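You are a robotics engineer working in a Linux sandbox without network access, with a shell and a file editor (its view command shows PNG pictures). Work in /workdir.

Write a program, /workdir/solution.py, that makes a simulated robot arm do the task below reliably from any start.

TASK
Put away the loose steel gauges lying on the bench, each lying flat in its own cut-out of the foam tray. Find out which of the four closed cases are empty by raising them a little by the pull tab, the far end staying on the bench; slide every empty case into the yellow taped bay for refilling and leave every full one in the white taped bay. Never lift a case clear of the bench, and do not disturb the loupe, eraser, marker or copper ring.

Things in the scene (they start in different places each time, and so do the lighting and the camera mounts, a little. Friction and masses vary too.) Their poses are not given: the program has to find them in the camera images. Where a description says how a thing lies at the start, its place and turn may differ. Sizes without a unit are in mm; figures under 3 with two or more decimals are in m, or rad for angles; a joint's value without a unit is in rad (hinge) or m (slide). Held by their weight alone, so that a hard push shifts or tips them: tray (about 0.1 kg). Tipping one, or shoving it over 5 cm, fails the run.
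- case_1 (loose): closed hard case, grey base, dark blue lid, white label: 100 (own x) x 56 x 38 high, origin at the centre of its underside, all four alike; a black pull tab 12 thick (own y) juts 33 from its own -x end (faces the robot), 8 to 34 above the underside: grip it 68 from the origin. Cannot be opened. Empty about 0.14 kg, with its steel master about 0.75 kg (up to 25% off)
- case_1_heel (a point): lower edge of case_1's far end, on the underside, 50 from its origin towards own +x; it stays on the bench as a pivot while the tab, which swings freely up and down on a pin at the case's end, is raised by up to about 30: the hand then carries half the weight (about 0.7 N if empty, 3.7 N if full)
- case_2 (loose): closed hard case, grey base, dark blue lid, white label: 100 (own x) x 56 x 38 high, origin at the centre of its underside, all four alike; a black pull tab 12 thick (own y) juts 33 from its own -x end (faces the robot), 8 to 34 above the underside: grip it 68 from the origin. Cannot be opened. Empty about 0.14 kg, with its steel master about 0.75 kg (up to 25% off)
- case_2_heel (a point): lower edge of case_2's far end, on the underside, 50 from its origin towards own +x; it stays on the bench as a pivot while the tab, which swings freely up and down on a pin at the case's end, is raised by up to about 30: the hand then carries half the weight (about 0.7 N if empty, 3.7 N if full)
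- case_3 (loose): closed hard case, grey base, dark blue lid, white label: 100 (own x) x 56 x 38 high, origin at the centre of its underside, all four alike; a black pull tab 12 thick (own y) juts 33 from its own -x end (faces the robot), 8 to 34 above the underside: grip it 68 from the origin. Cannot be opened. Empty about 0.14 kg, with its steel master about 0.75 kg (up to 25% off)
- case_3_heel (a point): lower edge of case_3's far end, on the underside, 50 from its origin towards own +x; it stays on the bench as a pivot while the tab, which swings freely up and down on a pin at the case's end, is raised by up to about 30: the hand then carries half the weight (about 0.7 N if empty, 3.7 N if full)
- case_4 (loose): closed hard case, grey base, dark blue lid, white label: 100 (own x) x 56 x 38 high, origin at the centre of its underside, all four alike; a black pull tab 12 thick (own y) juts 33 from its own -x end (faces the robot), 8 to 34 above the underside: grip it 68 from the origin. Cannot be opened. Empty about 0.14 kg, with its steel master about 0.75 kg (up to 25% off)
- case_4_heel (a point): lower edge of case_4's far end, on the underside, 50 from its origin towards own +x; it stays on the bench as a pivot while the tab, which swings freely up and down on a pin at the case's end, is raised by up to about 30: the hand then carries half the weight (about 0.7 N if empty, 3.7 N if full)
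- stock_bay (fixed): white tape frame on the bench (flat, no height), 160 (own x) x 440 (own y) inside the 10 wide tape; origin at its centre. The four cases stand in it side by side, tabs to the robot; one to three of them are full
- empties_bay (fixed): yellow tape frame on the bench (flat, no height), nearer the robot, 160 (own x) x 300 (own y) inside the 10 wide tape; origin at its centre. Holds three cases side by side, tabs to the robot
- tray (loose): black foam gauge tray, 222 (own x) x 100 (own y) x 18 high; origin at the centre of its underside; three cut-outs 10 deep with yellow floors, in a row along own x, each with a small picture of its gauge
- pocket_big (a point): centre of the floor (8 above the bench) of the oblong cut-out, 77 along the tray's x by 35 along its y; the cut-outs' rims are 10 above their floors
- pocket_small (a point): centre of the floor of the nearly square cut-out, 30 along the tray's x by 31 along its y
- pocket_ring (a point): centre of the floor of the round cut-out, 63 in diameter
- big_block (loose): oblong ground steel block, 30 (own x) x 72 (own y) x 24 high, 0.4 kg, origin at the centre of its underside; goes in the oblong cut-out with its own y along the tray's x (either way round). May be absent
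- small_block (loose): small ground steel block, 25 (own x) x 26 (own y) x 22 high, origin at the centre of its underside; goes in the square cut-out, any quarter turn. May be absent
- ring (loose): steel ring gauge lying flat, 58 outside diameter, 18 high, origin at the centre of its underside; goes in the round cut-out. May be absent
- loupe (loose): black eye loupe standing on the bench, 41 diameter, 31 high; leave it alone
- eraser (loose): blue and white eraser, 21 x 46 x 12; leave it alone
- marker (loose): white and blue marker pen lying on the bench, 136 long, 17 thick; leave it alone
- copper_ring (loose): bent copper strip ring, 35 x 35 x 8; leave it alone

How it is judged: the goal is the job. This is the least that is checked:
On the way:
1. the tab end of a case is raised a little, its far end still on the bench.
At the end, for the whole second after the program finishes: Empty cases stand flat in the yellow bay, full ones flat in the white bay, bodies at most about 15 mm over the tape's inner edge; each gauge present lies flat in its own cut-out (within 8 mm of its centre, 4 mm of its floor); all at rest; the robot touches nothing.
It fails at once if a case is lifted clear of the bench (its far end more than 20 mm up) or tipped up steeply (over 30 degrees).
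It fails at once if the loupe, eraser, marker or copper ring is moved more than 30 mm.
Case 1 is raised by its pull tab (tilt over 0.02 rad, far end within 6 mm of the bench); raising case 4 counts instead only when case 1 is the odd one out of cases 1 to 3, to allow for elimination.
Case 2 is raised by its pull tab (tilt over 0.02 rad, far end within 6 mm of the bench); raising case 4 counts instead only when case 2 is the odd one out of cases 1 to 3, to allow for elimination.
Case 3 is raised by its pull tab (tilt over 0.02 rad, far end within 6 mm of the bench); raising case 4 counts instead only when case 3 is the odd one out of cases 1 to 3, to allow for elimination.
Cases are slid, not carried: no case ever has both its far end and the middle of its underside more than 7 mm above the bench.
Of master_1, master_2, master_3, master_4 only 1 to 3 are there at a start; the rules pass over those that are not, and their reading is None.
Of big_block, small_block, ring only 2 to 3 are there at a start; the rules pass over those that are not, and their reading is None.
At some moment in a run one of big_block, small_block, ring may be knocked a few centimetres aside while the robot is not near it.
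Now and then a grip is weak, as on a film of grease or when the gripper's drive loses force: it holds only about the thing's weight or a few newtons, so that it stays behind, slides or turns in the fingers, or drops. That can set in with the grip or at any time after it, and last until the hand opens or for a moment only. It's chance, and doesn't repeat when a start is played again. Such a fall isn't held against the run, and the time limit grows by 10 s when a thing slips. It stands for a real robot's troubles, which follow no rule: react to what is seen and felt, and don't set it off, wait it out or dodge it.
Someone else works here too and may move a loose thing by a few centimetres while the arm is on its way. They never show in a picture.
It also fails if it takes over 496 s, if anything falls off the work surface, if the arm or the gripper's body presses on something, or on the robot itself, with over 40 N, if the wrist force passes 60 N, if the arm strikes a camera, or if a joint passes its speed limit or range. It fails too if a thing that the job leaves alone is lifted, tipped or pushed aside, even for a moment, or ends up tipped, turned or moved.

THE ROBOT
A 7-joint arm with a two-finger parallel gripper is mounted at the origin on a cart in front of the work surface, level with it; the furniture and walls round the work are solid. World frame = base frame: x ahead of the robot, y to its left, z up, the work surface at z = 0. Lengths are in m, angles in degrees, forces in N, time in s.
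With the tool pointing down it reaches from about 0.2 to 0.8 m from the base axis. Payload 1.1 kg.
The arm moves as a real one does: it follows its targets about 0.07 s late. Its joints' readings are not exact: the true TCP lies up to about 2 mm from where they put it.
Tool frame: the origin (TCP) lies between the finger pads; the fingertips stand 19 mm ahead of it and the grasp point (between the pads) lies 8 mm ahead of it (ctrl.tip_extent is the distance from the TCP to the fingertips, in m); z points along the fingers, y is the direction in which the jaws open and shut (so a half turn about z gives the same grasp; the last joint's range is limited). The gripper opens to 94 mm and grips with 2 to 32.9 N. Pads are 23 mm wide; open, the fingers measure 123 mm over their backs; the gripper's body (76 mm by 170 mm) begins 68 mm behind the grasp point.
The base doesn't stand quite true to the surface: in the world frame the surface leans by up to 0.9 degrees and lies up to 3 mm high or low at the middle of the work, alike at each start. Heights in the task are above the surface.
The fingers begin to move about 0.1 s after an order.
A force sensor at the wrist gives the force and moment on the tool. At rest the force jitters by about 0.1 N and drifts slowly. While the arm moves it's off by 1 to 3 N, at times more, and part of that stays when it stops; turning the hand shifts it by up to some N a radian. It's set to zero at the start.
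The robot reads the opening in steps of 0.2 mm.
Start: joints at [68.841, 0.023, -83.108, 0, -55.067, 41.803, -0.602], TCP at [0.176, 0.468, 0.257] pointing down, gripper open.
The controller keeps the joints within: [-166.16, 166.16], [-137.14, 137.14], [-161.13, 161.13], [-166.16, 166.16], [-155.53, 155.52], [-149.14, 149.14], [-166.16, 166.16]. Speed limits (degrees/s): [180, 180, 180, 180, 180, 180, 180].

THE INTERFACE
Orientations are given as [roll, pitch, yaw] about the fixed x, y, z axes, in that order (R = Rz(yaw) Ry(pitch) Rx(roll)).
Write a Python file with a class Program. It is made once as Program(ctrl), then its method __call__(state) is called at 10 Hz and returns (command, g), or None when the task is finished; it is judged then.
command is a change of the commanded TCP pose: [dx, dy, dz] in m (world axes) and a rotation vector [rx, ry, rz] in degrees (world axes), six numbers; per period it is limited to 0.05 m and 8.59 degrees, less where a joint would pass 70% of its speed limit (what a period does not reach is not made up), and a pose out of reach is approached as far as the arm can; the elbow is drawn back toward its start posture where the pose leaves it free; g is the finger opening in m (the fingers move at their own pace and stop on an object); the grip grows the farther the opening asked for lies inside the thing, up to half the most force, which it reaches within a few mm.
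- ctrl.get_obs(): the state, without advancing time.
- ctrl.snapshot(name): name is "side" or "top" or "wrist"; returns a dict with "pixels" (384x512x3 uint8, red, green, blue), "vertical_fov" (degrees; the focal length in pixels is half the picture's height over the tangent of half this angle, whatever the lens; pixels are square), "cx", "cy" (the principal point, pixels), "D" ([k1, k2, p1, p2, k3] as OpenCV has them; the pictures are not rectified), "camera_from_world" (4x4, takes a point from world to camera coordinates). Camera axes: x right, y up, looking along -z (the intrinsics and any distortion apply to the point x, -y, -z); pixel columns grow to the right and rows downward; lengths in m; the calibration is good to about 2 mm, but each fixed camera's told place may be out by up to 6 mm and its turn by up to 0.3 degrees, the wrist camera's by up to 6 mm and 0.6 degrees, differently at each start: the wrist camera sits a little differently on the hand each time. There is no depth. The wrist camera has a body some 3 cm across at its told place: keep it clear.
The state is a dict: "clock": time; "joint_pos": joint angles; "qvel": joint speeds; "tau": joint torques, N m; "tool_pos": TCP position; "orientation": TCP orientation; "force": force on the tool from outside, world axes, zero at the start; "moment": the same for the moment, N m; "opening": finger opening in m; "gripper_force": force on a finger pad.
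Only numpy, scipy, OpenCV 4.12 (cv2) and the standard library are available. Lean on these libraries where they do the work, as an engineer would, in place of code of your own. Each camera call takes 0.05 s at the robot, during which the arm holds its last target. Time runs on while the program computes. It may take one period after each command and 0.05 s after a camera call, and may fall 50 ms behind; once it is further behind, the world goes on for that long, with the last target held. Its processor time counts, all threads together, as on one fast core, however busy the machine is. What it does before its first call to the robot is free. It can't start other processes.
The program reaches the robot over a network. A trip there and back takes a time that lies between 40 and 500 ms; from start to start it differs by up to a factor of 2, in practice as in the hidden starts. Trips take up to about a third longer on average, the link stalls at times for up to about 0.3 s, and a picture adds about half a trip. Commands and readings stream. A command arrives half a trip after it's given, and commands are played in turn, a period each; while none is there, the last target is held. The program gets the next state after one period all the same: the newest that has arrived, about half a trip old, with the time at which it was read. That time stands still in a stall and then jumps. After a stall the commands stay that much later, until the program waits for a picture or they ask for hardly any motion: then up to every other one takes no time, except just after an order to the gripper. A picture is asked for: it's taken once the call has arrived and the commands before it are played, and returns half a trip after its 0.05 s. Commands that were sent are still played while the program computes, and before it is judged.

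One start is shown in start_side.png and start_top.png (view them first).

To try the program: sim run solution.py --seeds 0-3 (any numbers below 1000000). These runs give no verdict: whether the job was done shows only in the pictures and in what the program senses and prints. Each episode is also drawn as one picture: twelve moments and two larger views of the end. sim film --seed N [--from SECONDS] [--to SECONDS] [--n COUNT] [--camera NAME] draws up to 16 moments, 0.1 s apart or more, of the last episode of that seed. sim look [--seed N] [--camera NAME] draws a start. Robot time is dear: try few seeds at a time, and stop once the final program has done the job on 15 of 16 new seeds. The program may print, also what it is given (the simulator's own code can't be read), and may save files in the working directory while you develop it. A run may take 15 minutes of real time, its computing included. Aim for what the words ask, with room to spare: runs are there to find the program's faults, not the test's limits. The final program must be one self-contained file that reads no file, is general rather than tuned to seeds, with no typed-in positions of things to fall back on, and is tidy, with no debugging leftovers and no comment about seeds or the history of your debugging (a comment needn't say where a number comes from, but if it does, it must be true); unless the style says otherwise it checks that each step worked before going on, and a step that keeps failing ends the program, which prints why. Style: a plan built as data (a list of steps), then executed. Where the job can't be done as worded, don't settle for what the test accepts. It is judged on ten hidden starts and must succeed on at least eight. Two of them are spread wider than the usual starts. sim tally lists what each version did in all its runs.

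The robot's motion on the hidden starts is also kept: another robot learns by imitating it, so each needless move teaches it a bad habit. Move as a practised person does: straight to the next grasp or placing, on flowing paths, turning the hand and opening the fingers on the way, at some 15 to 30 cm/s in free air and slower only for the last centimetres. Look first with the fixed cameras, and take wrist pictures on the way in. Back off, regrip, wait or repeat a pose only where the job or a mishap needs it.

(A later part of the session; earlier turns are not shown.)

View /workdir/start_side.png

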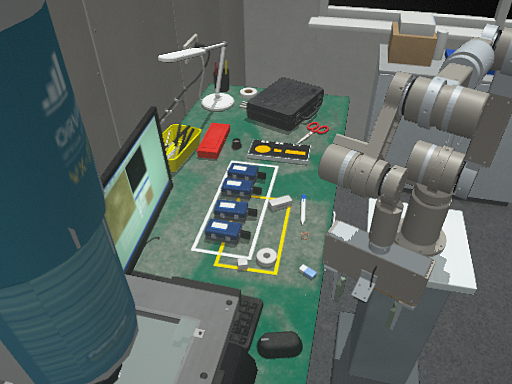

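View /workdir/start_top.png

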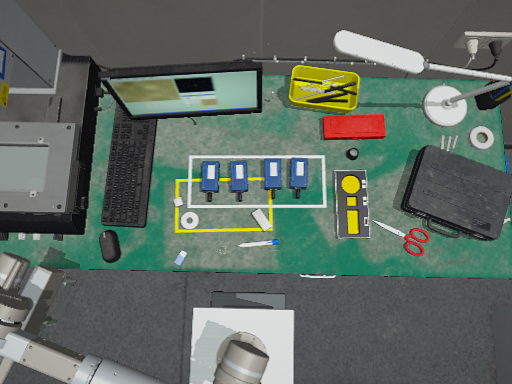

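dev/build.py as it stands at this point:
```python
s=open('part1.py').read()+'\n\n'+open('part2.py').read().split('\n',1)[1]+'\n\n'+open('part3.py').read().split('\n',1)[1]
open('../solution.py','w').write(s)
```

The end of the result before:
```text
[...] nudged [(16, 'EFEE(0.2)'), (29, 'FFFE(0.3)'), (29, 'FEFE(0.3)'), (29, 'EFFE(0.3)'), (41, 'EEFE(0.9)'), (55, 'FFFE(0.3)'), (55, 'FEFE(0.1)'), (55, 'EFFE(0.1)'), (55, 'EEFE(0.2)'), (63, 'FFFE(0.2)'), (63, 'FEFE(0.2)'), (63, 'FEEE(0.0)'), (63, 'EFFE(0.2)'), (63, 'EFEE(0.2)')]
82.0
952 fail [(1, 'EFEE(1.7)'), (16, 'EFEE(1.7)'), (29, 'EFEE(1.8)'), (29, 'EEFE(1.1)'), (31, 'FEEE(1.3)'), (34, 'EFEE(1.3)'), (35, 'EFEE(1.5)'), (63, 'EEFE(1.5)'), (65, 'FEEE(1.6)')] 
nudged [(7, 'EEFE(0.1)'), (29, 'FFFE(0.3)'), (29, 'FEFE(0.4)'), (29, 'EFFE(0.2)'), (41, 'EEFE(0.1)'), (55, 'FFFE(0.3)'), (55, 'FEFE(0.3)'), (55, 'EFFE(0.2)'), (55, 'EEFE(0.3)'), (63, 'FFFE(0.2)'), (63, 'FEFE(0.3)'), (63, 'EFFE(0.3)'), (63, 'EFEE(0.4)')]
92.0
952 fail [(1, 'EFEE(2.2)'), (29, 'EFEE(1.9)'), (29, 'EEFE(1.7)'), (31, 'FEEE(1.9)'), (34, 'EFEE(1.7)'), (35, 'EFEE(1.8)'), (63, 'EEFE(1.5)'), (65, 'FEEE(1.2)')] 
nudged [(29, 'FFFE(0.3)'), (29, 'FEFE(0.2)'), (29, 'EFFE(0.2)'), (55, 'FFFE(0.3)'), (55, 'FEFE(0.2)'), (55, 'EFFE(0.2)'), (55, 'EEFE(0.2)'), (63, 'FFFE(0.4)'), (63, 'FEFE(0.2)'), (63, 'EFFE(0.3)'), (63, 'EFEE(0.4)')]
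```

```bash
cd /workdir/dev; sed -i "s/^PARKING_PITCH = .*/PARKING_PITCH = 80.0    # width of yellow bay kept for each case that may still come/" part2.py; python3 build.py; cd ..; awk 'length>120{print FILENAME": "FNR}' solution.py; python3 -m pyflakes solution.py 2>&1 | head; wc -l solution.py; sed -n '/what is known of the bench/,$p' solution.py | head -330
```

```bash
cd /workdir; sed -n '/what is known of the bench/,$p' solution.py | tail -n +331
```

```text
solution.py: 764
solution.py: 867
solution.py: 1074
solution.py:9:1: 'functools.partial' imported but unused
1281 solution.py
# ---------------------------------------------------------------------------- what is known of the bench

class Setback(Exception):
    """A step did not work as it should."""


class Bump(Setback):
    """The hand met something unforeseen, so the bench has to be surveyed again."""


class Scene:
    """Poses of all things: surveyed by the fixed cameras, bettered by the wrist camera."""

    def __init__(self):
        self.surveyed = {}
        self.close_up = {}
        self.biases = []        # wrist camera minus top camera, for things that both have seen
        self.furniture = []
        self.stowed = set()
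        self.full = {}          # case -> whether it is full, once weighed

    def bias(self):
        return np.r_[np.median(self.biases, axis=0) if self.biases else (0, 0), 0]

    def __getitem__(self, name):
        return self.close_up[name] if name in self.close_up else self.surveyed[name] + self.bias()

    def note(self, name, pose):
        if name not in self.close_up and apart(pose, self.surveyed[name]) < 16:
            self.biases.append(pose[:2] - self.surveyed[name][:2])
        self.close_up[name] = pose

    def gauges(self):
        return [name for name in GAUGES if name in self.surveyed]

    def shape(self, name):
        if name == "tray":
            return tray_shape([gauge for gauge in GAUGES if gauge not in self.stowed])
        return CASE if name in CASES else CLUTTER.get(name) or GAUGES[name].shape

    def obstacles(self, *leave_out):
        outlines = []
        for name in self.surveyed:
            if name not in leave_out and name not in BAYS:
                outlines += (case_outlines(self[name]) if name in CASES
                             else [place(self.shape(name).outline, self[name])])
        return outlines

    def on_tray(self, pose, margin=0.0):
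        return bool(np.all(np.abs(relative(self["tray"], pose)[:2]) - margin < (113, 52)))

    def in_pocket(self, name, pose, tolerance):
        gauge = GAUGES[name]
        error = relative(compose(self["tray"], gauge.pocket), pose)
        askew = gauge.shape.symmetry and abs(wrap(error[2], gauge.shape.symmetry)) > 3 * tolerance
        return np.abs(error[:2]).max() < tolerance and not askew

    def home(self, case):
        return "white" if self.full.get(case) else "yellow"

    def at_home(self, case, tolerance):
        bay = self.home(case)
        return inset(BAYS[bay], relative(self[bay], self[case])) > -tolerance

    def survey(self, view, in_hand=None):
        """Find everything but the copper ring and a gauge in the hand in a top picture."""
        def find(shape, yaws, least, what, count=1):
            found = search(view, shape, WORK_CENTRE, WORK_REACH, yaws, 3.0, count=count)
            if found[-1][0] < least:
                raise Setback(f"the top camera does not see {what}")
            return [refine(view, shape, pose)[0] for _, pose in found]

        def cover(shape, pose):
            view.hide(at_height(place(shape.outline, pose), shape.height))

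        seen = {}
        if not self.surveyed:
            for name, shape in BAYS.items():
                seen[name], = find(shape, np.arange(-20, 21, 2), 0.35, f"the {name} bay")
        cases = find(CASE, np.arange(-96, 97, 6), 0.65, "four cases", count=4)
        cases.sort(key=lambda pose: -pose[1])
        if self.surveyed:
            order = linear_sum_assignment([[apart(self[name], pose) for pose in cases] for name in CASES])[1]
            cases = [cases[i] for i in order]
        for name, pose in zip(CASES, cases):
            seen[name] = pose
            cover(CASE, pose)
        tray = self.shape("tray")
        if self.surveyed:
            yaws = self["tray"][2] + np.arange(-30, 31, 3)
            seen["tray"] = refine(view, tray, search(view, tray, self["tray"], 70, yaws, 2.0)[0][1])[0]
        else:
            seen["tray"], = find(tray, all_yaws(tray, 6), 0.45, "the tray")
        for name in ("marker", "eraser", "loupe"):
            seen[name], = find(CLUTTER[name], all_yaws(CLUTTER[name], 8), 0.0, f"the {name}")
            cover(CLUTTER[name], seen[name])
        self.surveyed.update(seen)
        self.close_up.clear()

        known = self.gauges()
        for name in (name for name in known if name != in_hand):
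            shape = GAUGES[name].shape
            pose = find_gauge(view, shape)
            if pose is None:
                raise Setback(f"the top camera no longer sees the {name}")
            self.surveyed[name] = pose
            cover(shape, pose)
        self.stowed = {name for name in self.stowed if self.in_pocket(name, self[name], 4.5)}
        cover(tray, seen["tray"])
        for name, gauge in GAUGES.items():
            pose = None if name in known else find_gauge(view, gauge.shape)
            if pose is not None:
                self.surveyed[name] = pose
                cover(gauge.shape, pose)
        self.furniture = dark_furniture(view)

    def find_copper_ring(self, view):
        """Too thin to show from above, it is found from the side, relative to the yellow bay."""
        bay, ring = self.surveyed["yellow"], CLUTTER["copper_ring"]
        bay_from_side = search(view, BAYS["yellow"], bay, 24, [bay[2]], 1.5)[0][1]
        score, pose = search(view, ring, bay, (190, 300), [0], 2.0)[0]
        if score > 0.1:
            self.surveyed["copper_ring"] = pose + bay - bay_from_side

    def spot(self, view, name, reach, yaw_range=None):
        """Look for a thing near its known pose in a wrist picture.  Returns whether it is there."""
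        shape, expected = self.shape(name), self[name]
        bases = (0.0, POCKET_FLOOR, TRAY_TOP) if name in GAUGES and self.on_tray(expected, 50) else (0.0,)
        yaws = all_yaws(shape, 6) if yaw_range is None else expected[2] + np.arange(-yaw_range, yaw_range + 1, 3)
        others = [] if name == "tray" else self.obstacles(name, "tray", *self.stowed)
        options = []
        for score, pose in search(view, shape, expected, reach, yaws, 1.5, count=3, samples=160):
            if name in GAUGES:
                score, pose = search(view, shape, pose, 4, yaws, 0.6, samples=160)[0]
            pose, agreement = max((refine(view, shape, view.along_sight(pose, shape.height, base), base)
                                   for base in bases), key=lambda fit: fit[1])
            mistaken = any(cv2.pointPolygonTest(other.astype(np.float32), tuple(pose[:2]), False) > 0
                           for other in others)
            if score > (0.15 if name == "tray" else 0.45) and agreement > 0.6 and not mistaken:
                options.append((score * agreement - apart(pose, expected) / 1000, pose))
        if options:
            self.note(name, max(options, key=lambda option: option[0])[1])
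        return bool(options)

    def room_around(self, gauge):
        """What the fingers must keep off when they take a gauge."""
        under = ["tray"] if self.on_tray(self[gauge]) else []
        return Clearance(self.obstacles(gauge, *under) + self.furniture, self[gauge], 130)

    def free_spot(self):
        """A clear place on the bench between the tray and the bays, to put a gauge down."""
        centre = (self["tray"] + self["yellow"]) / 2
        spots = centre + np.mgrid[-100:101:20, -120:261:20, 0:1].reshape(3, -1).T
        room = Clearance(self.obstacles() + self.furniture, centre, 350).of(np.zeros((1, 2)), spots)
        return spots[np.argmax(np.minimum(room, 60) - np.linalg.norm(spots - centre, axis=1) / 50)][:2]

    def find_way(self, case, bay_name, waiting=(), side=0, spare=0):
        bay = self[bay_name]
        path = plan_slide(relative(bay, self[case]), BAYS[bay_name],
                          [turn(outline - bay[:2], -bay[2]) for outline in self.obstacles(case)],
                          [relative(bay, self[other]) for other in waiting], side, spare)
        return None if path is None else np.array([compose(bay, pose) for pose in path])

    def has_way(self, case, other, other_pose):
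        """Whether `case` could be slid to its bay (if empty) with `other` standing at `other_pose`."""
        present, self.close_up[other] = self[other], other_pose
        way = self.find_way(case, self.home(case))
        self.close_up[other] = present
        return way is not None

    def plan_slide(self, case, waiting, side):
        """Poses that slide a weighed case to its bay, leaving a way in for the cases still waiting."""
        empties = sum(not full for full in self.full.values())
        spare = 0 if self.full[case] else min(len(waiting), 3 - empties)
        direct = self.find_way(case, self.home(case), waiting, side, spare)
        if direct is None or not spare or self.has_way(waiting[0], case, direct[-1]):
            return direct
        for extra in (0.5, 1, 2):
            path = self.find_way(case, self.home(case), waiting, side, spare + extra)
            if self.has_way(waiting[0], case, path[-1]):
                return path
        return direct

    def plan_nudge(self, case):
        """Another case and a shift within its own bay that lets `case` through, or None."""
        body = np.vstack([perimeter(outline, 8.0)[0] for outline in case_outlines(np.zeros(3))])
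        for other in sorted(set(self.full) - {case}, key=lambda name: apart(self[name], self[case])):
            start, bay = self[other], self[self.home(other)]
            clearance = Clearance(self.obstacles(other), start, 260)
            away = np.sign(start[1] - self[case][1])
            for dy, dx in ((y, x) for y in (0, 10, 20, 35, 55, -20, -45, 85, 130, 180) for x in (0, 12, 24, -15, -30) if x or y):
                goal = start + np.r_[turn([dx, away * dy], bay[2]), 0]
                if (inset(BAYS[self.home(other)], relative(bay, goal)) > -3
                        and clearance.of(body, np.linspace(start, goal, 20))[2:].min() > 3
                        and self.has_way(case, other, goal)):
                    return other, goal
        return None


# ---------------------------------------------------------------------------- the arm

PERIOD = 0.1
FREE_SPEED, SLIDE_SPEED, TURN_SPEED = 200.0, 110.0, 55.0    # averages over a move
BUMP_FORCE = 25.0
POINTING_DOWN = Rotation.from_euler("y", 180, degrees=True)


def eased(share):
    return (1 - np.cos(np.pi * np.clip(share, 0, 1))) / 2


class Arm:
    """Motion as generators of commands.  The hand's pose is (x, y, yaw) and the fingertips' z;
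    at yaw 0 the jaws open along y and the wrist camera is on the far side."""

    def __init__(self, ctrl, state):
        self.tip = ctrl.tip_extent * 1000
        self.history = deque(maxlen=120)
        self.sense(state)
        self.commanded = self.tool(state)
        self.target = self.hand(state)
        self.velocity = np.zeros(4)
        self.opening = self.released = state["opening"] * 1000

    def sense(self, state):
        self.state = state
        if not self.history or state["clock"] > self.history[-1]["clock"]:
            self.history.append(state)

    @staticmethod
    def tool(state):
        return BENCH_FROM_WORLD @ rigid(Rotation.from_euler("xyz", state["orientation"], degrees=True),
                                        np.asarray(state["tool_pos"]) * 1000)

    def hand(self, state=None):
        """The measured (x, y, yaw, z)."""
        tool = self.tool(state or self.state)
        x, y, z = transform(tool, np.array([0, 0, self.tip]))
        return np.array([x, y, np.degrees(np.arctan2(-tool[1, 0], -tool[0, 0])), z])

    def gap(self):
        return self.state["opening"] * 1000

    def force_zero(self):
        """The vertical force lately read with the arm still and the fingers free."""
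        free = [state for state in self.history if state["gripper_force"] < 0.5]
        free.sort(key=lambda state: np.abs(state["qvel"]).max())
        return np.median([state["force"][2] for state in free[:9]])

    def open(self, opening=None):
        """Open to the given width, or again to the width from before the grip."""
        self.opening = self.released = opening or self.released

    def squeeze(self, width):
        self.opening = width - 10

    def command(self, target):
        rotation = Rotation.from_euler("z", target[2], degrees=True) * POINTING_DOWN
        tool = rigid(rotation, [target[0], target[1], target[3] + self.tip])
        before, after = WORLD_FROM_BENCH @ self.commanded, WORLD_FROM_BENCH @ tool
        self.velocity, self.target, self.commanded = target - self.target, np.array(target, float), tool
        turned = Rotation.from_matrix(after[:3, :3] @ before[:3, :3].T).as_rotvec(degrees=True)
        return np.r_[(after - before)[:3, 3] / 1000, turned], self.opening / 1000

    def follow(self, targets, watch=None):
        for target in targets:
            if np.linalg.norm(self.state["force"]) > BUMP_FORCE:
                raise Bump("the hand ran into something")
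            if watch:
                watch()
            yield self.command(target)

    def hold(self, periods):
        for _ in range(periods):
            yield self.command(self.target)

    def move(self, pose, z, over=None, watch=None):
        """One flowing move: up to the height `over`, across to `pose`, and down to z."""
        start = self.target
        over = max(start[3], z) if over is None else over
        across = np.r_[pose - start[:3], 0]
        rise, drop = np.array([0, 0, 0, max(over - start[3], 0)]), np.array([0, 0, 0, z - max(over, start[3])])
        if start[3] > over + 40:
            across[3], drop[3] = over - start[3], z - over
        swing = np.degrees(np.arctan2(pose[1], pose[0]) - np.arctan2(start[1], start[0]))
        turning = np.abs([across[2], swing, across[2] - swing]).max()
        travel = max(np.linalg.norm(across[[0, 1, 3]]) / FREE_SPEED, turning / TURN_SPEED)
        travel += 0.35 if np.abs(across).max() > 0.05 else 0
        up, down = (0.3 + abs(a[3]) / speed if abs(a[3]) > 0.05 else 0 for a, speed in ((rise, 180), (drop, 100)))
        set_off = 0.6 * up
        descend = max(set_off + travel - 0.4 * down, up)
        end = max(up, set_off + travel, descend + down)
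        times = np.arange(1, np.ceil(end / PERIOD - 1e-6) + 1) * PERIOD
        yield from self.follow(start + sum(np.outer(eased((times - begin) / max(span, 1e-6)), part) for part, begin, span
                                           in ((rise, 0, up), (across, set_off, travel), (drop, descend, down))), watch)

    def trace(self, path, duration, watch=None):
        """Follow a path of (x, y, yaw, z) in the given time, easing in and out."""
        periods = int(np.ceil(duration / PERIOD))
        lengths = np.r_[0, np.cumsum(np.linalg.norm(np.diff(path, axis=0), axis=1))]
        stations = lengths[-1] * eased(np.arange(1, periods + 1) / periods)
        yield from self.follow(np.array([np.interp(stations, lengths, column) for column in path.T]).T, watch)

    def brake(self):
        """Come to a stop without going any lower."""
        for _ in range(3):
            step = self.velocity * 0.5
            step[3] = max(step[3], 0)
            yield self.command(self.target + step)

    def resync(self):
        """With the arm at rest, take up any motion that the controller has left out."""
        if np.abs(self.hand() - self.target).max() > 5 and np.abs(self.state["qvel"]).max() < 1:
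            self.commanded, self.target = self.tool(self.state), self.hand()


# ---------------------------------------------------------------------------- the job

@dataclass
class Step:
    action: str         # a method of Program
    arguments: tuple = ()

    def __str__(self):
        return " ".join([self.action, *self.arguments[:1]])


@dataclass
class Held:
    name: str
```

```text
    grip: Grip
    askew: bool         # taken off the tray, where it may have lain tilted


TRAVEL_Z = 56.0         # fingertips; a carried gauge then clears everything on the bench
GAUGE_VIEW_Z, CASE_VIEW_Z = 70.0, 62.0
BEHIND = np.array([-68.0, 0, 0])    # this far short of a thing, the wrist camera is right over it
OUT_OF_SIGHT = (np.array([230.0, 170.0, 20.0]), 130.0)     # where the arm hides nothing from the top camera
SEATED_Z = TRAY_TOP + 1     # fingertips, with a gauge down in its pocket
TOUCH_FORCE = 6.0
TAB_WIDTH, TAB_TIP_Z = 12.0, 12.0
RAISE = np.array([3.2, 12.0])       # forward and up along the pin's arc about the heel
EMPTY_BELOW, FULL_ABOVE = 1.8, 2.3  # N carried by the hand
ATTEMPTS, INSPECTIONS = 6, 4


class Program:
    def __init__(self, ctrl):
        self.ctrl = ctrl
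        self.scene = Scene()
        self.arm = None
        self.plan = deque([Step("look_around")])
        self.commands = self.execute()
        self.wrist_correction, self.first_hidden_row = np.eye(4), None
        self.held = None        # the gauge in the hand
        self.side = 0           # the cases are taken in turn toward this side
        self.attempt = 0        # at the present step
        self.inspections = 0

    def __call__(self, state):
        self.arm = self.arm or Arm(self.ctrl, state)
        self.arm.sense(state)
        return next(self.commands, None)

    def make_plan(self):
        """Gauges first, as they may lie in the cases' way; then the cases, ending with the one
        that stands farthest to the side of the yellow bay, so that none is walled in."""
        scene = self.scene
        gauges = sorted(set(scene.gauges()) - scene.stowed,
                        key=lambda name: (not scene.on_tray(scene[name]), apart(scene[name], self.arm.target)))
        across = {name: relative(scene["yellow"], scene[name])[1] for name in CASES}
        self.side = self.side or (1 if max(across.values()) + min(across.values()) > 0 else -1)
        cases = sorted((name for name in CASES if name not in scene.full or not scene.at_home(name, 8)),
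                       key=lambda name: self.side * across[name])
        steps = [Step("stow", (name,)) for name in gauges] + [Step("sort", (name,)) for name in cases]
        return steps + [Step("inspect")] if steps else []

    def execute(self):
        while self.plan:
            step, bumped = self.plan.popleft(), False
            for self.attempt in range(ATTEMPTS):
                try:
                    if bumped:
                        yield from self.survey()
                    yield from getattr(self, step.action)(*step.arguments)
                    break
                except Setback as setback:
                    print(f"{self.arm.state['clock']:.1f} s, {step}: {setback}")
                    bumped = isinstance(setback, Bump)
                    yield from self.recover()
            else:
                print(f"Stopped: '{step}' failed {ATTEMPTS} times.")
                return

    def recover(self):
        """Stop, let go of anything but a gauge in the air, and rise."""
        arm = self.arm
        yield from arm.brake()
        if arm.target[3] < TRAVEL_Z - 1:
            if not self.held and arm.opening < arm.released:
                arm.open()
                yield from arm.hold(3)
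            for target in np.linspace(arm.target, np.r_[arm.target[:3], TRAVEL_Z], 7)[1:]:
                yield arm.command(target)
        for _ in range(10):
            if np.linalg.norm(arm.state["force"]) < BUMP_FORCE:
                break
            yield from arm.hold(1)

    # -- looking

    def picture(self, camera):
        view = View(self.ctrl.snapshot(camera))
        self.arm.sense(self.ctrl.get_obs())
        if camera == "wrist" and self.first_hidden_row:
            view.pose = view.pose @ self.wrist_correction
            view.clear[self.first_hidden_row:] = 0
        return view

    def look_around(self):
        top, side, wrist = (self.picture(camera) for camera in ("top", "side", "wrist"))
        self.scene = Scene()
        self.scene.survey(top)
        self.scene.find_copper_ring(side)
        self.wrist_correction, self.first_hidden_row = calibrate_wrist(wrist, self.arm.tool(self.arm.state))
        self.plan.extend(self.make_plan())
        yield from ()

    def survey(self):
        yield from self.arm.move(*OUT_OF_SIGHT)
        self.scene.survey(self.picture("top"), self.held and self.held.name)

    def inspect(self):
        """Check the whole bench from above, and plan whatever is left to do."""
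        yield from self.survey()
        if len(self.scene.full) == len(CASES) and len(set(self.scene.full.values())) == 1:
            print("The cases cannot all be alike; weighing them again.")
            self.scene.full.clear()
        steps = self.make_plan()
        self.inspections += 1
        if not steps:
            print("Done. Stowed:", ", ".join(sorted(self.scene.stowed)) + ". Empty:",
                  ", ".join(name for name in CASES if not self.scene.full[name]) + ".")
        elif self.inspections < INSPECTIONS:
            self.plan.extend(steps)
        else:
            print("Stopped: still not right:", ", ".join(map(str, steps[:-1])))

    def approach(self, name, viewpoint, z, reach, yaw_range=None):
        """Measure a thing from the pose that `viewpoint()` gives, following it if it has been moved.

        The fingers take the opening that comes with the pose on the way, once clear of the bench.
        """
        def on_the_way():
            if self.held:
                self.check_held()
            elif self.arm.target[3] > TRAVEL_Z - 4:
                self.arm.open(opening)

        for _ in range(3):
            expected = self.scene[name]
            pose, opening = viewpoint()
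            yield from self.arm.move(pose, z, over=z, watch=on_the_way)
            view = self.picture("wrist")
            self.arm.resync()
            if self.held:
                outline = place(GAUGES[self.held.name].shape.outline * 1.1,
                                compose(self.arm.target[:3], self.held.grip.gauge_in_hand()))
                view.hide(np.vstack([at_height(outline, z - 14), at_height(outline, z + 15)]))
            if not self.scene.spot(view, name, reach, yaw_range):
                break
            pose = self.scene[name]
            if apart(pose, expected) < 25 or view.sees(self.scene.shape(name), pose).mean() > 0.7:
                return view
        yield from self.survey()
        raise Setback(f"the {name} was not where it had been")

    # -- gauges

    def stow(self, name):
        if not self.held:
            yield from self.pick(name)
        if self.held and self.held.askew:
            yield from self.put_down()
            yield from self.pick(name)
        if self.held:
            yield from self.put(name)

    def pick(self, name):
        arm, scene, gauge = self.arm, self.scene, GAUGES[name]

        def choose():
            return choose_grip(gauge, scene[name], scene.room_around(name), wrap(scene["tray"][2], 180))

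        def viewpoint():
            _, pose, opening = choose() or (None, np.r_[scene[name][:2], 0], arm.released)
            return compose(pose, BEHIND), opening

        view = yield from self.approach(name, viewpoint, GAUGE_VIEW_Z + 15 * self.attempt, 85)
        for other in scene.gauges():
            if other != name and other not in scene.stowed and view.sees(GAUGES[other].shape, scene[other]).mean() > 0.5:
                scene.spot(view, other, 60)
        on_tray = scene.on_tray(scene[name])
        tip_z = TRAY_TOP + 2 if on_tray else gauge.tip_height
        if on_tray:
            sunk, proud = (refine(view, gauge.shape, scene[name], base)[1] for base in (POCKET_FLOOR, POCKET_FLOOR + 7))
            if scene.spot(view, "tray", 30, 9) and scene.in_pocket(name, scene[name], 3.4) and sunk > max(proud, 0.76):
                scene.stowed.add(name)
                return
        choice = choose()
        if choice is None:
            yield from self.push_free(name, tip_z)
            raise Setback(f"the {name} was hemmed in and had to be pushed free")
        grip, pose, opening = choice
        arm.open(opening)
        yield from arm.move(pose, tip_z)
        arm.squeeze(grip.width)
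        yield from arm.hold(4)
        self.held = Held(name, grip, on_tray)

    def push_free(self, name, tip_z):
        arm = self.arm
        push = choose_push(GAUGES[name], self.scene[name], self.scene.room_around(name))
        if push is None:
            raise Setback(f"there is no room for the fingers beside the {name}")
        start, end, self.scene.close_up[name] = push
        arm.open(1.0)
        yield from arm.move(start, tip_z)
        yield from arm.trace(at_height(np.array([start, end]), tip_z), 0.5 + apart(start, end) / 50)

    def check_held(self):
        name = self.held.name
        if self.arm.gap() < self.held.grip.width - 7:
            self.held = None
            self.scene.close_up[name] = np.r_[self.arm.hand()[:2], self.scene[name][2]]
            raise Setback(f"the {name} slipped out of the fingers")

    def put(self, name):
        arm, scene, gauge, grip = self.arm, self.scene, GAUGES[name], self.held.grip
        rim = TRAY_TOP + gauge.tip_height       # the fingertips' height when the gauge meets the rim

        def over_pocket():
            yaw = wrap(scene["tray"][2] + 90 * grip.lengthwise, 180)
            return np.r_[place(gauge.pocket[:2], scene["tray"]) + turn([grip.shift, 0], yaw), yaw]

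        def viewpoint():
            return compose(over_pocket(), BEHIND), None

        for _ in range(2):
            view = yield from self.approach("tray", viewpoint, TRAVEL_Z, 55, 24)
            if not pocket_is_clear(view, gauge, scene["tray"]):
                print(f"Something lies over the pocket of the {name}; that has to be cleared first.")
                yield from self.put_down()
                self.plan = deque([Step("inspect")])
                return
            yield from arm.move(over_pocket(), rim + 3, watch=self.check_held)
            free = np.median([state["force"][2] for state in list(arm.history)[-8:]])
            if (yield from self.lower_into_pocket(rim, free)):
                break
        lowered = arm.state["clock"]
        yield from self.let_go()
        for _ in range(5):
            if arm.hand()[3] > SEATED_Z + 3:
                yield from arm.hold(1)
        scene.close_up[name] = compose(scene["tray"], gauge.pocket)
        if any(state["force"][2] - free > TOUCH_FORCE and arm.hand(state)[3] > SEATED_Z + 3
               for state in arm.history if state["clock"] >= lowered):
            raise Setback(f"the {name} stopped short of its pocket's floor")
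        scene.stowed.add(name)

    def lower_into_pocket(self, rim, free_force):
        """Lower gently, never far past the rim before the readings show that the gauge is in.

        Returns whether it got past the rim.
        """
        arm = self.arm
        for _ in range(40):
            self.check_held()
            z = arm.hand()[3]
            inside = z < rim - 2.5
            if arm.state["force"][2] - free_force > TOUCH_FORCE:
                yield arm.command(np.r_[arm.target[:3], z])
                return inside
            if inside and arm.target[3] <= SEATED_Z:
                return True
            yield arm.command(np.r_[arm.target[:3], max(arm.target[3] - 1.1, SEATED_Z if inside else rim - 5.5)])
        return False

    def put_down(self):
        """Lay the gauge in the hand flat on a clear part of the bench."""
        name, grip = self.held.name, self.held.grip
        pose = np.r_[self.scene.free_spot(), self.arm.target[2]]
        yield from self.arm.move(pose, TRAY_TOP + 3 - POCKET_FLOOR, over=TRAVEL_Z, watch=self.check_held)
        yield from self.let_go()
        self.scene.close_up[name] = compose(pose, grip.gauge_in_hand())

    def let_go(self):
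        self.arm.open(self.held.grip.width + (6 if self.held.grip.lengthwise else 11))
        self.held = None
        yield from self.arm.hold(3)

    # -- cases

    def sort(self, name):
        """Weigh a case and, in the same grip, slide it to its bay if it is not there."""
        scene = self.scene
        yield from self.grip_tab(name)
        grip = self.arm.target
        if name not in scene.full:
            yield from self.weigh(name)
        if scene.at_home(name, 4 if scene.full[name] else 0):
            yield from self.release_tab(grip)
            return
        waiting = sorted(set(CASES) - set(scene.full), key=lambda other: self.side * scene[other][1])
        path = scene.plan_slide(name, waiting, self.side)
        if path is None:
            yield from self.release_tab(grip)
            nudge = scene.plan_nudge(name)
            if nudge is None:
                raise Setback(f"there is no clear way to the {scene.home(name)} bay")
            print(f"{nudge[0]} is in the way of {name} and is shifted within its bay.")
            self.plan.extendleft([Step("sort", (name,)), Step("nudge", nudge)])
            return
        yield from self.slide(name, grip, path)
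        if not scene.at_home(name, 8):
            raise Setback(f"it did not follow the hand into the {scene.home(name)} bay")

    def nudge(self, name, goal):
        yield from self.grip_tab(name)
        yield from self.slide(name, self.arm.target, np.array([self.scene[name], goal]))

    def grip_tab(self, name):
        arm, scene = self.arm, self.scene

        def tab():
            return compose(scene[name], np.array([-GRIP_REACH, 0, 0]))

        view = yield from self.approach(name, lambda: (tab(), TAB_OPENING), CASE_VIEW_Z, 55, 30)
        for other in CASES:
            if other != name and view.sees(CASE, scene[other]).mean() > 0.6:
                scene.spot(view, other, 40, 12)
        yield from arm.move(tab(), TAB_TIP_Z)
        arm.squeeze(TAB_WIDTH)
        yield from arm.hold(5)

    def check_tab(self):
        if self.arm.gap() < TAB_WIDTH - 5:
            raise Setback("the tab slipped out of the fingers")

    def weigh(self, name):
        """Raise the tab, see that the case has come up with it, and feel how much the hand carries."""
        arm, scene = self.arm, self.scene
        down = arm.target
        up = np.r_[place([RAISE[0], 0], down[:3]), down[2], down[3] + RAISE[1]]
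        yield from arm.trace(np.array([down, up]), 0.6, self.check_tab)
        yield from arm.hold(2)
        view = self.picture("wrist")
        since = arm.state["clock"]
        fits = {tilt: refine(view, raised_case_shape(tilt), scene[name]) for tilt in np.arange(0, 0.13, 0.02)}
        tilt = max(fits, key=lambda angle: fits[angle][1])
        for _ in range(12):
            yield from arm.hold(1)
            raised = [state["force"][2] for state in arm.history if state["clock"] >= since]
            if len(raised) >= 4:
                break
        load, trouble = arm.force_zero() - np.mean(raised), None
        if tilt < 0.03 or fits[tilt][1] < 0.6:
            trouble = "the case did not come up with the hand"
        elif EMPTY_BELOW <= load <= FULL_ABOVE or np.ptp(raised) > 1.2:
            trouble = f"a load of {load:.1f} N is not clearly empty or full"
        if trouble:
            yield from self.release_tab(down)
            raise Setback(trouble)
        scene.full[name] = bool(load > FULL_ABOVE)
        scene.close_up[name] = fits[tilt][0]
        print(f"{name} loads the hand with {load:.1f} N: {'full' if scene.full[name] else 'empty'}")

    def release_tab(self, grip):
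        arm = self.arm
        if arm.target[3] > grip[3] + 0.1:
            yield from arm.trace(np.array([arm.target, grip]), 0.6)
            yield from arm.hold(2)
        arm.open()
        yield from arm.hold(2)

    def slide(self, name, grip, path):
        """Slide a held case along a path of its poses, let go, and look where it stands."""
        arm, scene = self.arm, self.scene
        in_case = relative(scene[name], grip[:3])
        hand = np.array([np.r_[compose(pose, in_case), grip[3]] for pose in
                         np.array([np.interp(np.linspace(0, len(path) - 1, 60), np.arange(len(path)), column)
                                   for column in path.T]).T])
        hand[:, 2] += 360 * np.round((grip[2] - hand[0, 2]) / 360)
        moves = np.diff(hand, axis=0)
        distance = np.r_[0, np.cumsum(np.hypot(moves[:, 0], moves[:, 1]))]
        hand += np.outer(1 - eased(distance / min(20, distance[-1] + 1e-6)), arm.target - hand[0])
        hand[:, 3] += 1.5 * np.sin(np.pi * np.linspace(0, 1, len(hand))) ** 0.5
        duration = 0.4 + distance[-1] / SLIDE_SPEED + np.abs(moves[:, 2]).sum() / TURN_SPEED

        def watch():
            scene.close_up[name] = compose(arm.hand()[:3], relative(in_case, np.zeros(3)))
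            self.check_tab()

        yield from arm.trace(hand, duration, watch)
        scene.close_up[name] = path[-1]
        yield from self.release_tab(hand[-1])
        if not scene.spot(self.picture("wrist"), name, 40, 30):
            yield from self.survey()
```

```bash
cd /workdir; cat solution.py | sed -n 1,480p
```

```bash
cd /workdir; cat solution.py | sed -n 481,860p
```

```bash
cd /workdir; cat solution.py | sed -n 861,1300p; awk 'length>120{print FILENAME": "FNR}' dev/part*.py
```

```text
"""Stow the steel gauges in their tray, weigh the four cases by their tabs, and sort them.

The job is a list of steps (Program.make_plan) that Program.execute carries out and checks.
Inside the program lengths are in mm and angles in degrees, in the bench frame: the world
frame tilted so that the bench top is z = 0.  A thing's pose is (x, y, yaw).
"""
from collections import deque
from dataclasses import dataclass
from functools import partial

import cv2
import numpy as np
from scipy.ndimage import gaussian_filter1d, map_coordinates
from scipy.optimize import least_squares, linear_sum_assignment
from scipy.sparse import csr_matrix
from scipy.sparse.csgraph import dijkstra
from scipy.spatial.transform import Rotation

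cv2.setNumThreads(1)


# ---------------------------------------------------------------------------- geometry

def rigid(rotation, translation):
    matrix = np.eye(4)
    matrix[:3, :3] = rotation.as_matrix()
    matrix[:3, 3] = translation
    return matrix


def transform(matrix, points):
    return points @ matrix[:3, :3].T + matrix[:3, 3]


def turn(points, yaw):
    c, s = np.cos(np.radians(yaw)), np.sin(np.radians(yaw))
    return np.asarray(points, float) @ np.array([[c, s], [-s, c]])


def place(points, pose):
    """Points given in the frame `pose`, in the frame that the pose is given in."""
    return turn(points, pose[2]) + pose[:2]


def compose(frame, pose):
    return np.r_[place(pose[:2], frame), frame[2] + pose[2]]


def relative(frame, pose):
    return np.r_[turn(pose[:2] - frame[:2], -frame[2]), wrap(pose[2] - frame[2])]


def wrap(angle, period=360):
    return (angle + period / 2) % period - period / 2


def apart(a, b):
    return float(np.hypot(a[0] - b[0], a[1] - b[1]))


def at_height(points, z):
    return np.concatenate([points, np.broadcast_to(z, points.shape[:-1])[..., None]], axis=-1)


def box(length, width, x=0.0, y=0.0):
    return np.array([[1, 1], [-1, 1], [-1, -1], [1, -1]]) * [length / 2, width / 2] + [x, y]


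def disc(diameter, x=0.0):
    angles = np.linspace(0, 2 * np.pi, 32, endpoint=False)
    return np.c_[np.cos(angles), np.sin(angles)] * diameter / 2 + [x, 0]


def perimeter(polygon, spacing, margin=0.0):
    """Points along an anticlockwise polygon, `margin` short of its corners, and their normals."""
    points, normals = [], []
    for a, b in zip(polygon, np.roll(polygon, -1, axis=0)):
        length = np.linalg.norm(b - a)
        along = (b - a) / length
        count = int(np.ceil((length - 2 * margin) / spacing))
        points.append(a + along * np.linspace(margin, length - margin, count, endpoint=margin > 0)[:, None])
        normals += [(along[1], -along[0])] * count
    return np.vstack(points), np.array(normals)


# The bench's lean, the same at every start, measured by touching it with the fingertips.
WORLD_FROM_BENCH = rigid(Rotation.from_rotvec([-0.0150, 0.0062, 0]), [0, 0, 2.9])
BENCH_FROM_WORLD = np.linalg.inv(WORLD_FROM_BENCH)
WORK_CENTRE, WORK_REACH = np.array([520.0, -50.0]), np.array([260.0, 420.0])


# ---------------------------------------------------------------------------- models of the things

# Colour channels in which outlines are looked for.
LIGHT, DARK, YELLOW, BLUE, OLIVE, COPPER = range(6)


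def channel(rgb, which):
    r, g, b = rgb[..., 0], rgb[..., 1], rgb[..., 2]
    if which == LIGHT:
        return np.minimum(np.minimum(r, g), b)
    if which == DARK:
        return -g
    if which == YELLOW:
        return np.minimum(r, g) - b
    if which == BLUE:
        return b - g
    if which == OLIVE:
        return 900 * (g - b) / (r + g + b + 1)
    return np.maximum(2 * (r - g) - 0.5 * np.abs(g - b) - 10, 0)


def edges(polygon, z, colour, inward=False, hides=False, spacing=3.0, margin=2.0):
    """Rows of (x, y, z, normal x, normal y, channel, hides); the channel falls along the normal.

    An edge that `hides` is not where it seems when the camera stands on its outer side.
    """
    points, normals = perimeter(polygon, spacing, margin if len(polygon) == 4 else 0.0)
    return np.c_[at_height(points, z), -normals if inward else normals,
                 np.tile([colour, hides], (len(points), 1))]


@dataclass
class Shape:
    edges: np.ndarray
    outline: np.ndarray
    height: float
    symmetry: float = 360.0     # the turn after which it looks the same; 0 if round


@dataclass(frozen=True)
class Grip:
    angle: float                # of the hand, relative to the gauge
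    width: float
    shift: float = 0.0          # of the hand along its own x, from the gauge's centre
    lengthwise: bool = False    # in the tray the jaws then open along the row of pockets

    def gauge_in_hand(self):
        return np.array([-self.shift, 0, -self.angle])


@dataclass
class Gauge:
    shape: Shape
    grips: list
    tip_height: float           # fingertips above its underside, so that they clear the foam
    pocket: np.ndarray          # its pose in the tray's frame
    floor: np.ndarray           # outline of the yellow floor of its pocket


def bay_shape(width, colour):
    return Shape(np.vstack([edges(box(180, width + 20), 0, colour, spacing=6),
                            edges(box(160, width), 0, colour, inward=True, spacing=6)]), box(160, width), 0)


def tray_shape(open_pockets):
    floors = [edges(GAUGES[name].floor, 8.3, YELLOW, hides=True, spacing=2.5) for name in open_pockets]
    labels = [edges(box(28.3, 11.4, gauge.pocket[0], -41.6), TRAY_TOP, LIGHT, spacing=4) for gauge in GAUGES.values()]
    return Shape(np.vstack([edges(box(222, 99.8), TRAY_TOP, DARK, spacing=4)] + floors + labels),
                 box(226, 104), TRAY_TOP)


def raised_case_shape(tilt):
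    """A case pivoted on its heel by `tilt` rad."""
    rows = CASE.edges.copy()
    rows[:, [0, 2]] = turn(rows[:, [0, 2]] - [50, 0], -np.degrees(tilt)) + [50, 0]
    return Shape(rows, CASE.outline, CASE.height)


TRAY_TOP, POCKET_FLOOR = 18.0, 8.0
GAUGES = {
    "big_block": Gauge(
        Shape(edges(box(29.6, 71.5), 24, LIGHT, spacing=2), box(30, 72), 24, 180),
        [Grip(angle, 30, shift) for angle in (90, 270) for shift in (0, -7, 7, -14, 14)]
        + [Grip(angle, 72, lengthwise=True) for angle in (0, 180)],
        10.5, np.array([-60.2, 0, 90]), box(76.7, 34.7, -60.2)),
    "ring": Gauge(
        Shape(np.vstack([edges(disc(56.7), 18, LIGHT), edges(disc(20.5), 18, LIGHT, inward=True)[::2]]),
              disc(58), 18, 0),
        [Grip(angle, 58) for angle in range(0, 360, 10)],
        8.5, np.array([64.9, 0, 0]), disc(62.7, 64.9)),
    "small_block": Gauge(
        Shape(edges(box(25.3, 25.3), 22, LIGHT, spacing=1.5), box(26, 26), 22, 90),
        [Grip(angle, 25.5) for angle in range(0, 360, 90)],
        10.5, np.array([7.7, 0, 0]), box(29.7, 30.7, 7.7)),
}
BAYS = {"white": bay_shape(440, LIGHT), "yellow": bay_shape(300, YELLOW)}
CASE = Shape(np.vstack([edges(box(46.5, 21.5, 11.9, -2.9), 38, LIGHT, spacing=2),
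                        edges(box(100, 56), 35, BLUE, hides=True, margin=6)]), box(100, 56), 38)
TAB = box(33, 12, -66.5)
CASES = ("case_1", "case_2", "case_3", "case_4")
CLUTTER = {
    "marker": Shape(np.vstack([edges(box(100, 14, -8), 10, LIGHT), edges(box(24, 16, 56), 10, BLUE, spacing=2)]),
                    box(144, 24), 12),
    "eraser": Shape(np.vstack([edges(box(46, 21), 12, LIGHT), edges(box(30, 21, 8), 12, BLUE, spacing=1.5)]),
                    box(53, 28), 12),
    "loupe": Shape(np.vstack([edges(disc(43), 15, DARK), edges(disc(23), 15, DARK, inward=True)[::3]]),
                   disc(52), 15, 0),
    "copper_ring": Shape(edges(disc(30), 4, COPPER), disc(42), 4, 0),
}


# ---------------------------------------------------------------------------- vision

class View:
    """One picture with its camera model."""

    def __init__(self, shot):
        self.rgb = cv2.GaussianBlur(shot["pixels"].astype(np.float32), (0, 0), 0.6)
        self.clear = np.full(self.rgb.shape[:2], 255, np.uint8)
        self.focal = self.rgb.shape[0] / 2 / np.tan(np.radians(shot["vertical_fov"]) / 2)
        self.centre = np.array([shot["cx"], shot["cy"]])
        self.k1 = shot["D"][0]
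        world_from_camera = np.linalg.inv(shot["camera_from_world"])
        world_from_camera[:3, 3] *= 1000
        self.pose = BENCH_FROM_WORLD @ world_from_camera

    def project(self, points, pose=None):
        local = transform(np.linalg.inv(self.pose if pose is None else pose), points)
        ray = local[..., :2] * [1, -1] / -local[..., 2:]
        radius2 = np.minimum((ray ** 2).sum(-1, keepdims=True), 2.0)
        return self.focal * ray * (1 + self.k1 * radius2) + self.centre

    def read(self, pixels):
        """Colours at a 2-D array of pixel positions, and whether each is in clear view."""
        pixels = pixels.astype(np.float32)
        return (cv2.remap(self.rgb, pixels, None, cv2.INTER_LINEAR, borderMode=cv2.BORDER_REPLICATE),
                cv2.remap(self.clear, pixels, None, cv2.INTER_NEAREST) > 0)

    def hide(self, points):
        """Mark what lies behind the hull of these points as out of view."""
        hull = cv2.convexHull(np.round(self.project(points)).astype(np.int32))
        cv2.fillConvexPoly(self.clear, hull, 0)

    def sees(self, shape, pose):
        """Which of a shape's edge points would be in clear view."""
        pixels = self.project(at_height(place(shape.edges[:, :2], pose), shape.edges[:, 2]))
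        return self.read(pixels[None])[1][0]

    def along_sight(self, pose, z, rise):
        """The pose that looks the same as `pose` at height z, for a thing that is `rise` higher."""
        eye = self.pose[:3, 3]
        return np.r_[pose[:2] + (eye[:2] - pose[:2]) * rise / (eye[2] - z), pose[2]]

    def rectify(self, centre, reach, z, cell):
        """The plane at height z about `centre`, rows along x: grid points, colours, visibility."""
        axes = [c + cell * np.arange(-np.ceil(r / cell), np.ceil(r / cell) + 1)
                for c, r in zip(centre, np.broadcast_to(reach, 2))]
        grid = np.stack(np.meshgrid(*axes, indexing="ij"), axis=-1)
        return grid, *self.read(self.project(at_height(grid, z)))


def steepest_fall(profiles, offsets, span):
    """Where along each row the value falls most within `span` samples, and by how much."""
    fall = profiles[:, :-span] - profiles[:, span:]
    peak = fall.max(axis=1)
    near = np.abs(np.arange(fall.shape[1]) - fall.argmax(axis=1)[:, None]) <= span
    weight = np.maximum(fall - 0.6 * peak[:, None], 0) * near
    middle = (offsets[:-span] + offsets[span:]) / 2
    return weight @ middle / (weight.sum(axis=1) + 1e-9), peak


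def search(view, shape, centre, reach, yaws, cell, count=1, samples=56):
    """The best (score, pose) of a shape near `centre`, by matching its edges to colour gradients."""
    rows = shape.edges[np.linspace(0, len(shape.edges) - 1, min(len(shape.edges), samples)).astype(int)]
    half = int(np.linalg.norm(rows[:, :2], axis=1).max() / cell) + 2
    grid, rgb, seen = view.rectify(centre[:2], np.asarray(reach) + half * cell, shape.height, cell)
    seen = cv2.erode(seen.astype(np.uint8), np.ones((3, 3)))
    directions = disc(2)[::2].astype(np.float32)
    falls = {}
    for colour in np.unique(rows[:, 5]):
        image = cv2.GaussianBlur(channel(rgb, colour), (0, 0), 0.8)
        along_x, along_y = cv2.Sobel(image, -1, 0, 1) / 8, cv2.Sobel(image, -1, 1, 0) / 8
        scale = seen / np.sqrt(along_x ** 2 + along_y ** 2 + 7.0 ** 2)
        falls[colour] = [-(x * along_x + y * along_y) * scale for x, y in directions]
    height, width = np.subtract(seen.shape, 2 * half)
    scores = np.zeros((len(yaws), height, width), np.float32)
    for score, yaw in zip(scores, yaws):
        cells = np.round(turn(rows[:, :2], yaw) / cell).astype(int) + half
        facing = (turn(rows[:, 3:5], yaw) @ directions.T).argmax(axis=1)
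        for (i, j), colour, direction in zip(cells, rows[:, 5], facing):
            score += falls[colour][direction][i:i + height, j:j + width]
    best, found = scores.max(axis=0) / len(rows), []
    for _ in range(count):
        _, score, _, (j, i) = cv2.minMaxLoc(best)
        found.append((score, np.r_[grid[i + half, j + half], yaws[scores[:, i, j].argmax()]]))
        cv2.circle(best, (j, i), int(np.ptp(shape.outline, axis=0).min() * 0.8 / cell), -1, -1)
    return found


def measure_edges(view, rows, points, normals, reach, pixel):
    """Offsets of the pictured edges from `points` along `normals`, and which ones are usable."""
    offsets = np.arange(-reach - pixel, reach + 1.01 * pixel, pixel / 3)
    rgb, seen = view.read(view.project(points[:, None] + normals[:, None] * offsets[:, None]))
    profiles = np.empty(seen.shape)
    for colour in np.unique(rows[:, 5]):
        profiles[rows[:, 5] == colour] = channel(rgb[rows[:, 5] == colour], colour)
    offset, fall = steepest_fall(profiles, offsets, 6)
    sight = view.pose[:3, 3] - points
    hidden = (rows[:, 6] > 0) & ((sight * normals).sum(axis=1) > 0.05 * sight[:, 2])
    usable = seen.all(axis=1) & ~hidden
    return offset, usable & (fall > 12), usable


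def refine(view, shape, pose, base=0.0):
    """Fit a shape's edges to the picture.  Returns the pose and how well they agree, 0 to 1."""
    rows, pose = shape.edges, pose.copy()
    pixel = (view.pose[2, 3] - base - shape.height) / view.focal
    for reach in (max(3.0, 1.5 * pixel), max(2.0, pixel), 2 * pixel if pixel < 1 else pixel):
        arms, normals = turn(rows[:, :2], pose[2]), turn(rows[:, 3:5], pose[2])
        offset, found, usable = measure_edges(view, rows, at_height(arms + pose[:2], rows[:, 2] + base),
                                              at_height(normals, 0.0), reach, pixel)
        lever = np.radians(arms[:, 0] * normals[:, 1] - arms[:, 1] * normals[:, 0]) * (shape.symmetry > 0)
        jacobian, weight = np.c_[normals, lever], found * 1.0
        for _ in range(6):
            step = np.linalg.solve(jacobian.T @ (jacobian * weight[:, None]) + 0.05 * np.eye(3),
                                   jacobian.T @ (weight * offset))
            error = offset - jacobian @ step
            weight = found / (1 + (error / (0.7 * min(pixel, 1.5))) ** 2)
        pose += step
    return pose, (found / (1 + (error / (1.5 * pixel)) ** 2)).sum() / max(usable.sum(), 20)


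def all_yaws(shape, step):
    return np.arange(0, shape.symmetry or step, step)


def steel_contrast(view, shape, pose):
    """How much lighter the dullest part of a gauge's top face is than its surroundings."""
    rim = perimeter(shape.outline, 3.0)[0]
    rings = place(np.stack([rim * 0.55, rim * 0.7, rim * (1 + 14 / np.ptp(rim, axis=0))]), pose)
    light = channel(view.read(view.project(at_height(rings, shape.height)))[0], LIGHT)
    return np.percentile(light[:2], 10) - np.percentile(light[2], 60)


def find_gauge(view, shape):
    """The pose of a gauge in a top picture, or None."""
    best, best_merit = None, 1.08
    for score, pose in search(view, shape, WORK_CENTRE, WORK_REACH, all_yaws(shape, 10), 3.0, count=4):
        pose = refine(view, shape, pose)[0]
        merit = score + min(steel_contrast(view, shape, pose), 80) / 200
        if merit > best_merit:
            best, best_merit = pose, merit
    return best


def pocket_is_clear(view, gauge, tray):
    """Whether the yellow floor of a gauge's pocket shows nearly all over."""
    rim = perimeter(gauge.floor - gauge.pocket[:2], 3.0)[0]
    points = place(np.stack([rim * 0.4, rim * 0.75]) + gauge.pocket[:2], tray)
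    rgb, seen = view.read(view.project(at_height(points, POCKET_FLOOR)))
    return (channel(rgb, YELLOW) < 0.15 * rgb[..., 0])[seen].sum() < 0.1 * seen.size


def dark_furniture(view):
    """Outlines of bulky black things, such as the keyboard, that the fingers must keep off."""
    grid, rgb, seen = view.rectify(WORK_CENTRE, WORK_REACH, 10.0, 4.0)
    dark = seen & (rgb[..., 1] < 0.6 * np.median(rgb[..., 1])) & (rgb[..., 1] - rgb[..., 0] < 6)
    dark = cv2.morphologyEx(dark.astype(np.uint8), cv2.MORPH_OPEN, np.ones((9, 9)))
    contours = cv2.findContours(dark, cv2.RETR_EXTERNAL, cv2.CHAIN_APPROX_SIMPLE)[0]
    return [grid[contour[:, 0, 1], contour[:, 0, 0]] for contour in contours]


# What the wrist camera sees of the hand, in the tool frame, measured from its pictures: the
# bracket with its bolt holes, and one pad of the fully open gripper.  Edges: from, to, normal.
BRACKET_HOLES = np.array([[-48.6, 8.1, -82.3], [-48.6, -8.0, -82.3], [-34.3, 8.1, -88.6], [-34.3, -8.0, -88.6]])
BRACKET_EDGES = np.array([[[-52.32, 13.58, -80.67], [-31.82, 13.58, -89.69], [0, 1, 0]],
                          [[-52.32, -13.76, -80.67], [-31.82, -13.76, -89.69], [0, -1, 0]],
                          [[-53.82, 12.5, -80.01], [-53.82, -12.5, -80.01], [-1, 0, 0]]])
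PAD_EDGES = np.array([[[-9.68, 54.0, 19], [-9.68, 48.1, 19], [-1, 0, 0]],
                      [[-9.68, 56.01, -28.8], [-9.68, 56.01, 17], [0, 1, 0]],
                      [[-8.7, 56.01, -30.85], [10.9, 56.01, -30.85], [0, 1, 0]],
                      [[11.86, 55.0, -30.85], [11.86, 48.1, -30.85], [1, 0, 0]],
                      [[11.86, 47.14, -28.8], [11.86, 47.14, 16], [0, -1, 0]]])


def calibrate_wrist(view, tool):
    """Find where the wrist camera really sits from the parts of the hand that it sees.

    Returns the correction to its told pose and the first picture row that the hand covers.
    """
    told = np.linalg.inv(tool) @ view.pose

    def mounted(error):
        return rigid(Rotation.from_rotvec(error[3:], degrees=True) * Rotation.from_matrix(told[:3, :3]),
                     told[:3, 3] + error[:3])

    grey = view.rgb.mean(axis=2)
    spots = cv2.GaussianBlur(1 - grey / (cv2.morphologyEx(grey, cv2.MORPH_CLOSE, np.ones((21, 21))) + 1), (0, 0), 3)
    shifts = np.mgrid[-8:8.1:0.5, -8:8.1:0.5, -8:8.1:1.0].reshape(3, -1).T
    holes = view.project(BRACKET_HOLES - shifts[:, None], told).astype(np.float32)
    error = np.r_[shifts[cv2.remap(spots, holes, None, cv2.INTER_LINEAR).min(axis=1).argmax()], 0, 0, 0]

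    for reach in (7, 4, 2.5):
        view.pose = mounted(error)
        parts = []
        for lines, colour, pixel in ((BRACKET_EDGES, LIGHT, 0.16), (PAD_EDGES, OLIVE, 0.38)):
            points = np.linspace(lines[:, 0], lines[:, 1], 14, axis=1).reshape(-1, 3)
            along, normals = (np.repeat(a, 14, axis=0) for a in (lines[:, 1] - lines[:, 0], lines[:, 2]))
            rows = np.tile([0, 0, 0, 0, 0, colour, 0], (len(points), 1))
            offset, found, _ = measure_edges(view, rows, points, normals, reach * pixel, pixel)
            across = turn(view.project(points + 0.01 * along) - view.project(points), 90)
            across /= np.linalg.norm(across, axis=1, keepdims=True)
            parts.append([a[found] for a in (points, view.project(points + normals * offset[:, None]), across)])
        points, pixels, across = (np.vstack(a) for a in zip(*parts))
        error = least_squares(lambda e: np.r_[((view.project(points, mounted(e)) - pixels) * across).sum(axis=1),
                                              e / [8, 8, 8, 0.8, 0.8, 0.8]],
                              error, loss="soft_l1", f_scale=0.3, max_nfev=12).x
    front = view.project(np.vstack([BRACKET_EDGES[2, :2], PAD_EDGES[0, :2]]), mounted(error))
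    return np.linalg.inv(told) @ mounted(error), int(front[:, 1].min()) - 3


# ---------------------------------------------------------------------------- planning on the bench

GRIP_REACH = 68.0       # from a case's origin to the grip on its tab
TAB_OPENING = 30.0
PARKING_PITCH = 80.0    # width of yellow bay kept for each case that may still come


def finger_outline(opening):
    """Both fingers and the space between them, the jaws opening along y."""
    return box(24, opening + 29)


def case_outlines(pose):
    return [place(box(104, 59), pose), place(TAB, pose)]


def inset(bay, poses):
    """How far a case's body stands inside a bay's tape, for poses (..., 3) in the bay's frame."""
    cos, sin = np.abs(np.cos(np.radians(poses[..., 2]))), np.abs(np.sin(np.radians(poses[..., 2])))
    half_x, half_y = bay.outline[0]
    return np.minimum(half_x - np.abs(poses[..., 0]) - 50 * cos - 28 * sin,
                      half_y - np.abs(poses[..., 1]) - 50 * sin - 28 * cos)


class Clearance:
    """Signed distance to a set of polygons, on a grid about `centre`."""
    CELL = 1.25

    def __init__(self, polygons, centre, reach):
        cells = np.ceil(np.broadcast_to(reach, 2) / self.CELL).astype(int)
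        self.origin = centre[:2] - cells * self.CELL
        free = np.ones(2 * cells + 1, np.uint8)
        for polygon in polygons:
            cv2.fillPoly(free, [np.round((polygon - self.origin)[:, ::-1] / self.CELL).astype(np.int32)], 0)
        self.map = self.CELL * (np.minimum(cv2.distanceTransform(free, cv2.DIST_L2, 5), 100)
                                - cv2.distanceTransform(1 - free, cv2.DIST_L2, 5))

    def of(self, points, poses):
        """The least distance of `points` at each of the poses."""
        cells = (np.array([place(points, pose) for pose in poses]) - self.origin) / self.CELL
        return map_coordinates(self.map, np.moveaxis(cells, -1, 0), order=1, mode="nearest").min(axis=1)

    def of_lattice(self, points, lattice, stride):
        """The same for a lattice [yaw, x, y] of poses whose places are `stride` cells apart."""
        result = np.full(lattice.shape[:3], np.inf, np.float32)
        for layer, corner in zip(result, lattice[:, 0, 0]):
            for i, j in np.round((place(points, corner) - self.origin) / self.CELL).astype(int):
                np.minimum(layer, self.map[i::stride, j::stride][:layer.shape[0], :layer.shape[1]], out=layer)
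        return result


def cheapest_paths(free, toll, start, spacing):
    """Dijkstra over the free cells of a 3-D lattice.  Returns costs, predecessors, cell numbers."""
    number = np.full(np.add(free.shape, 2), -1)
    inner = number[1:-1, 1:-1, 1:-1]
    inner[free] = np.arange(free.sum())
    toll, sources, targets, costs = toll[free], [], [], []
    for move in list(np.ndindex(3, 3, 3))[14:]:
        neighbour = number[tuple(slice(m, m + n) for m, n in zip(move, free.shape))][free]
        a = np.flatnonzero(neighbour >= 0)
        sources.append(a)
        targets.append(neighbour[a])
        costs.append(np.linalg.norm((np.array(move) - 1) * spacing) * (toll[a] + toll[neighbour[a]]) / 2)
    graph = csr_matrix((np.concatenate(costs), (np.concatenate(sources), np.concatenate(targets))),
                       shape=(len(toll),) * 2)
    return dijkstra(graph, directed=False, indices=inner[start], return_predecessors=True)
```

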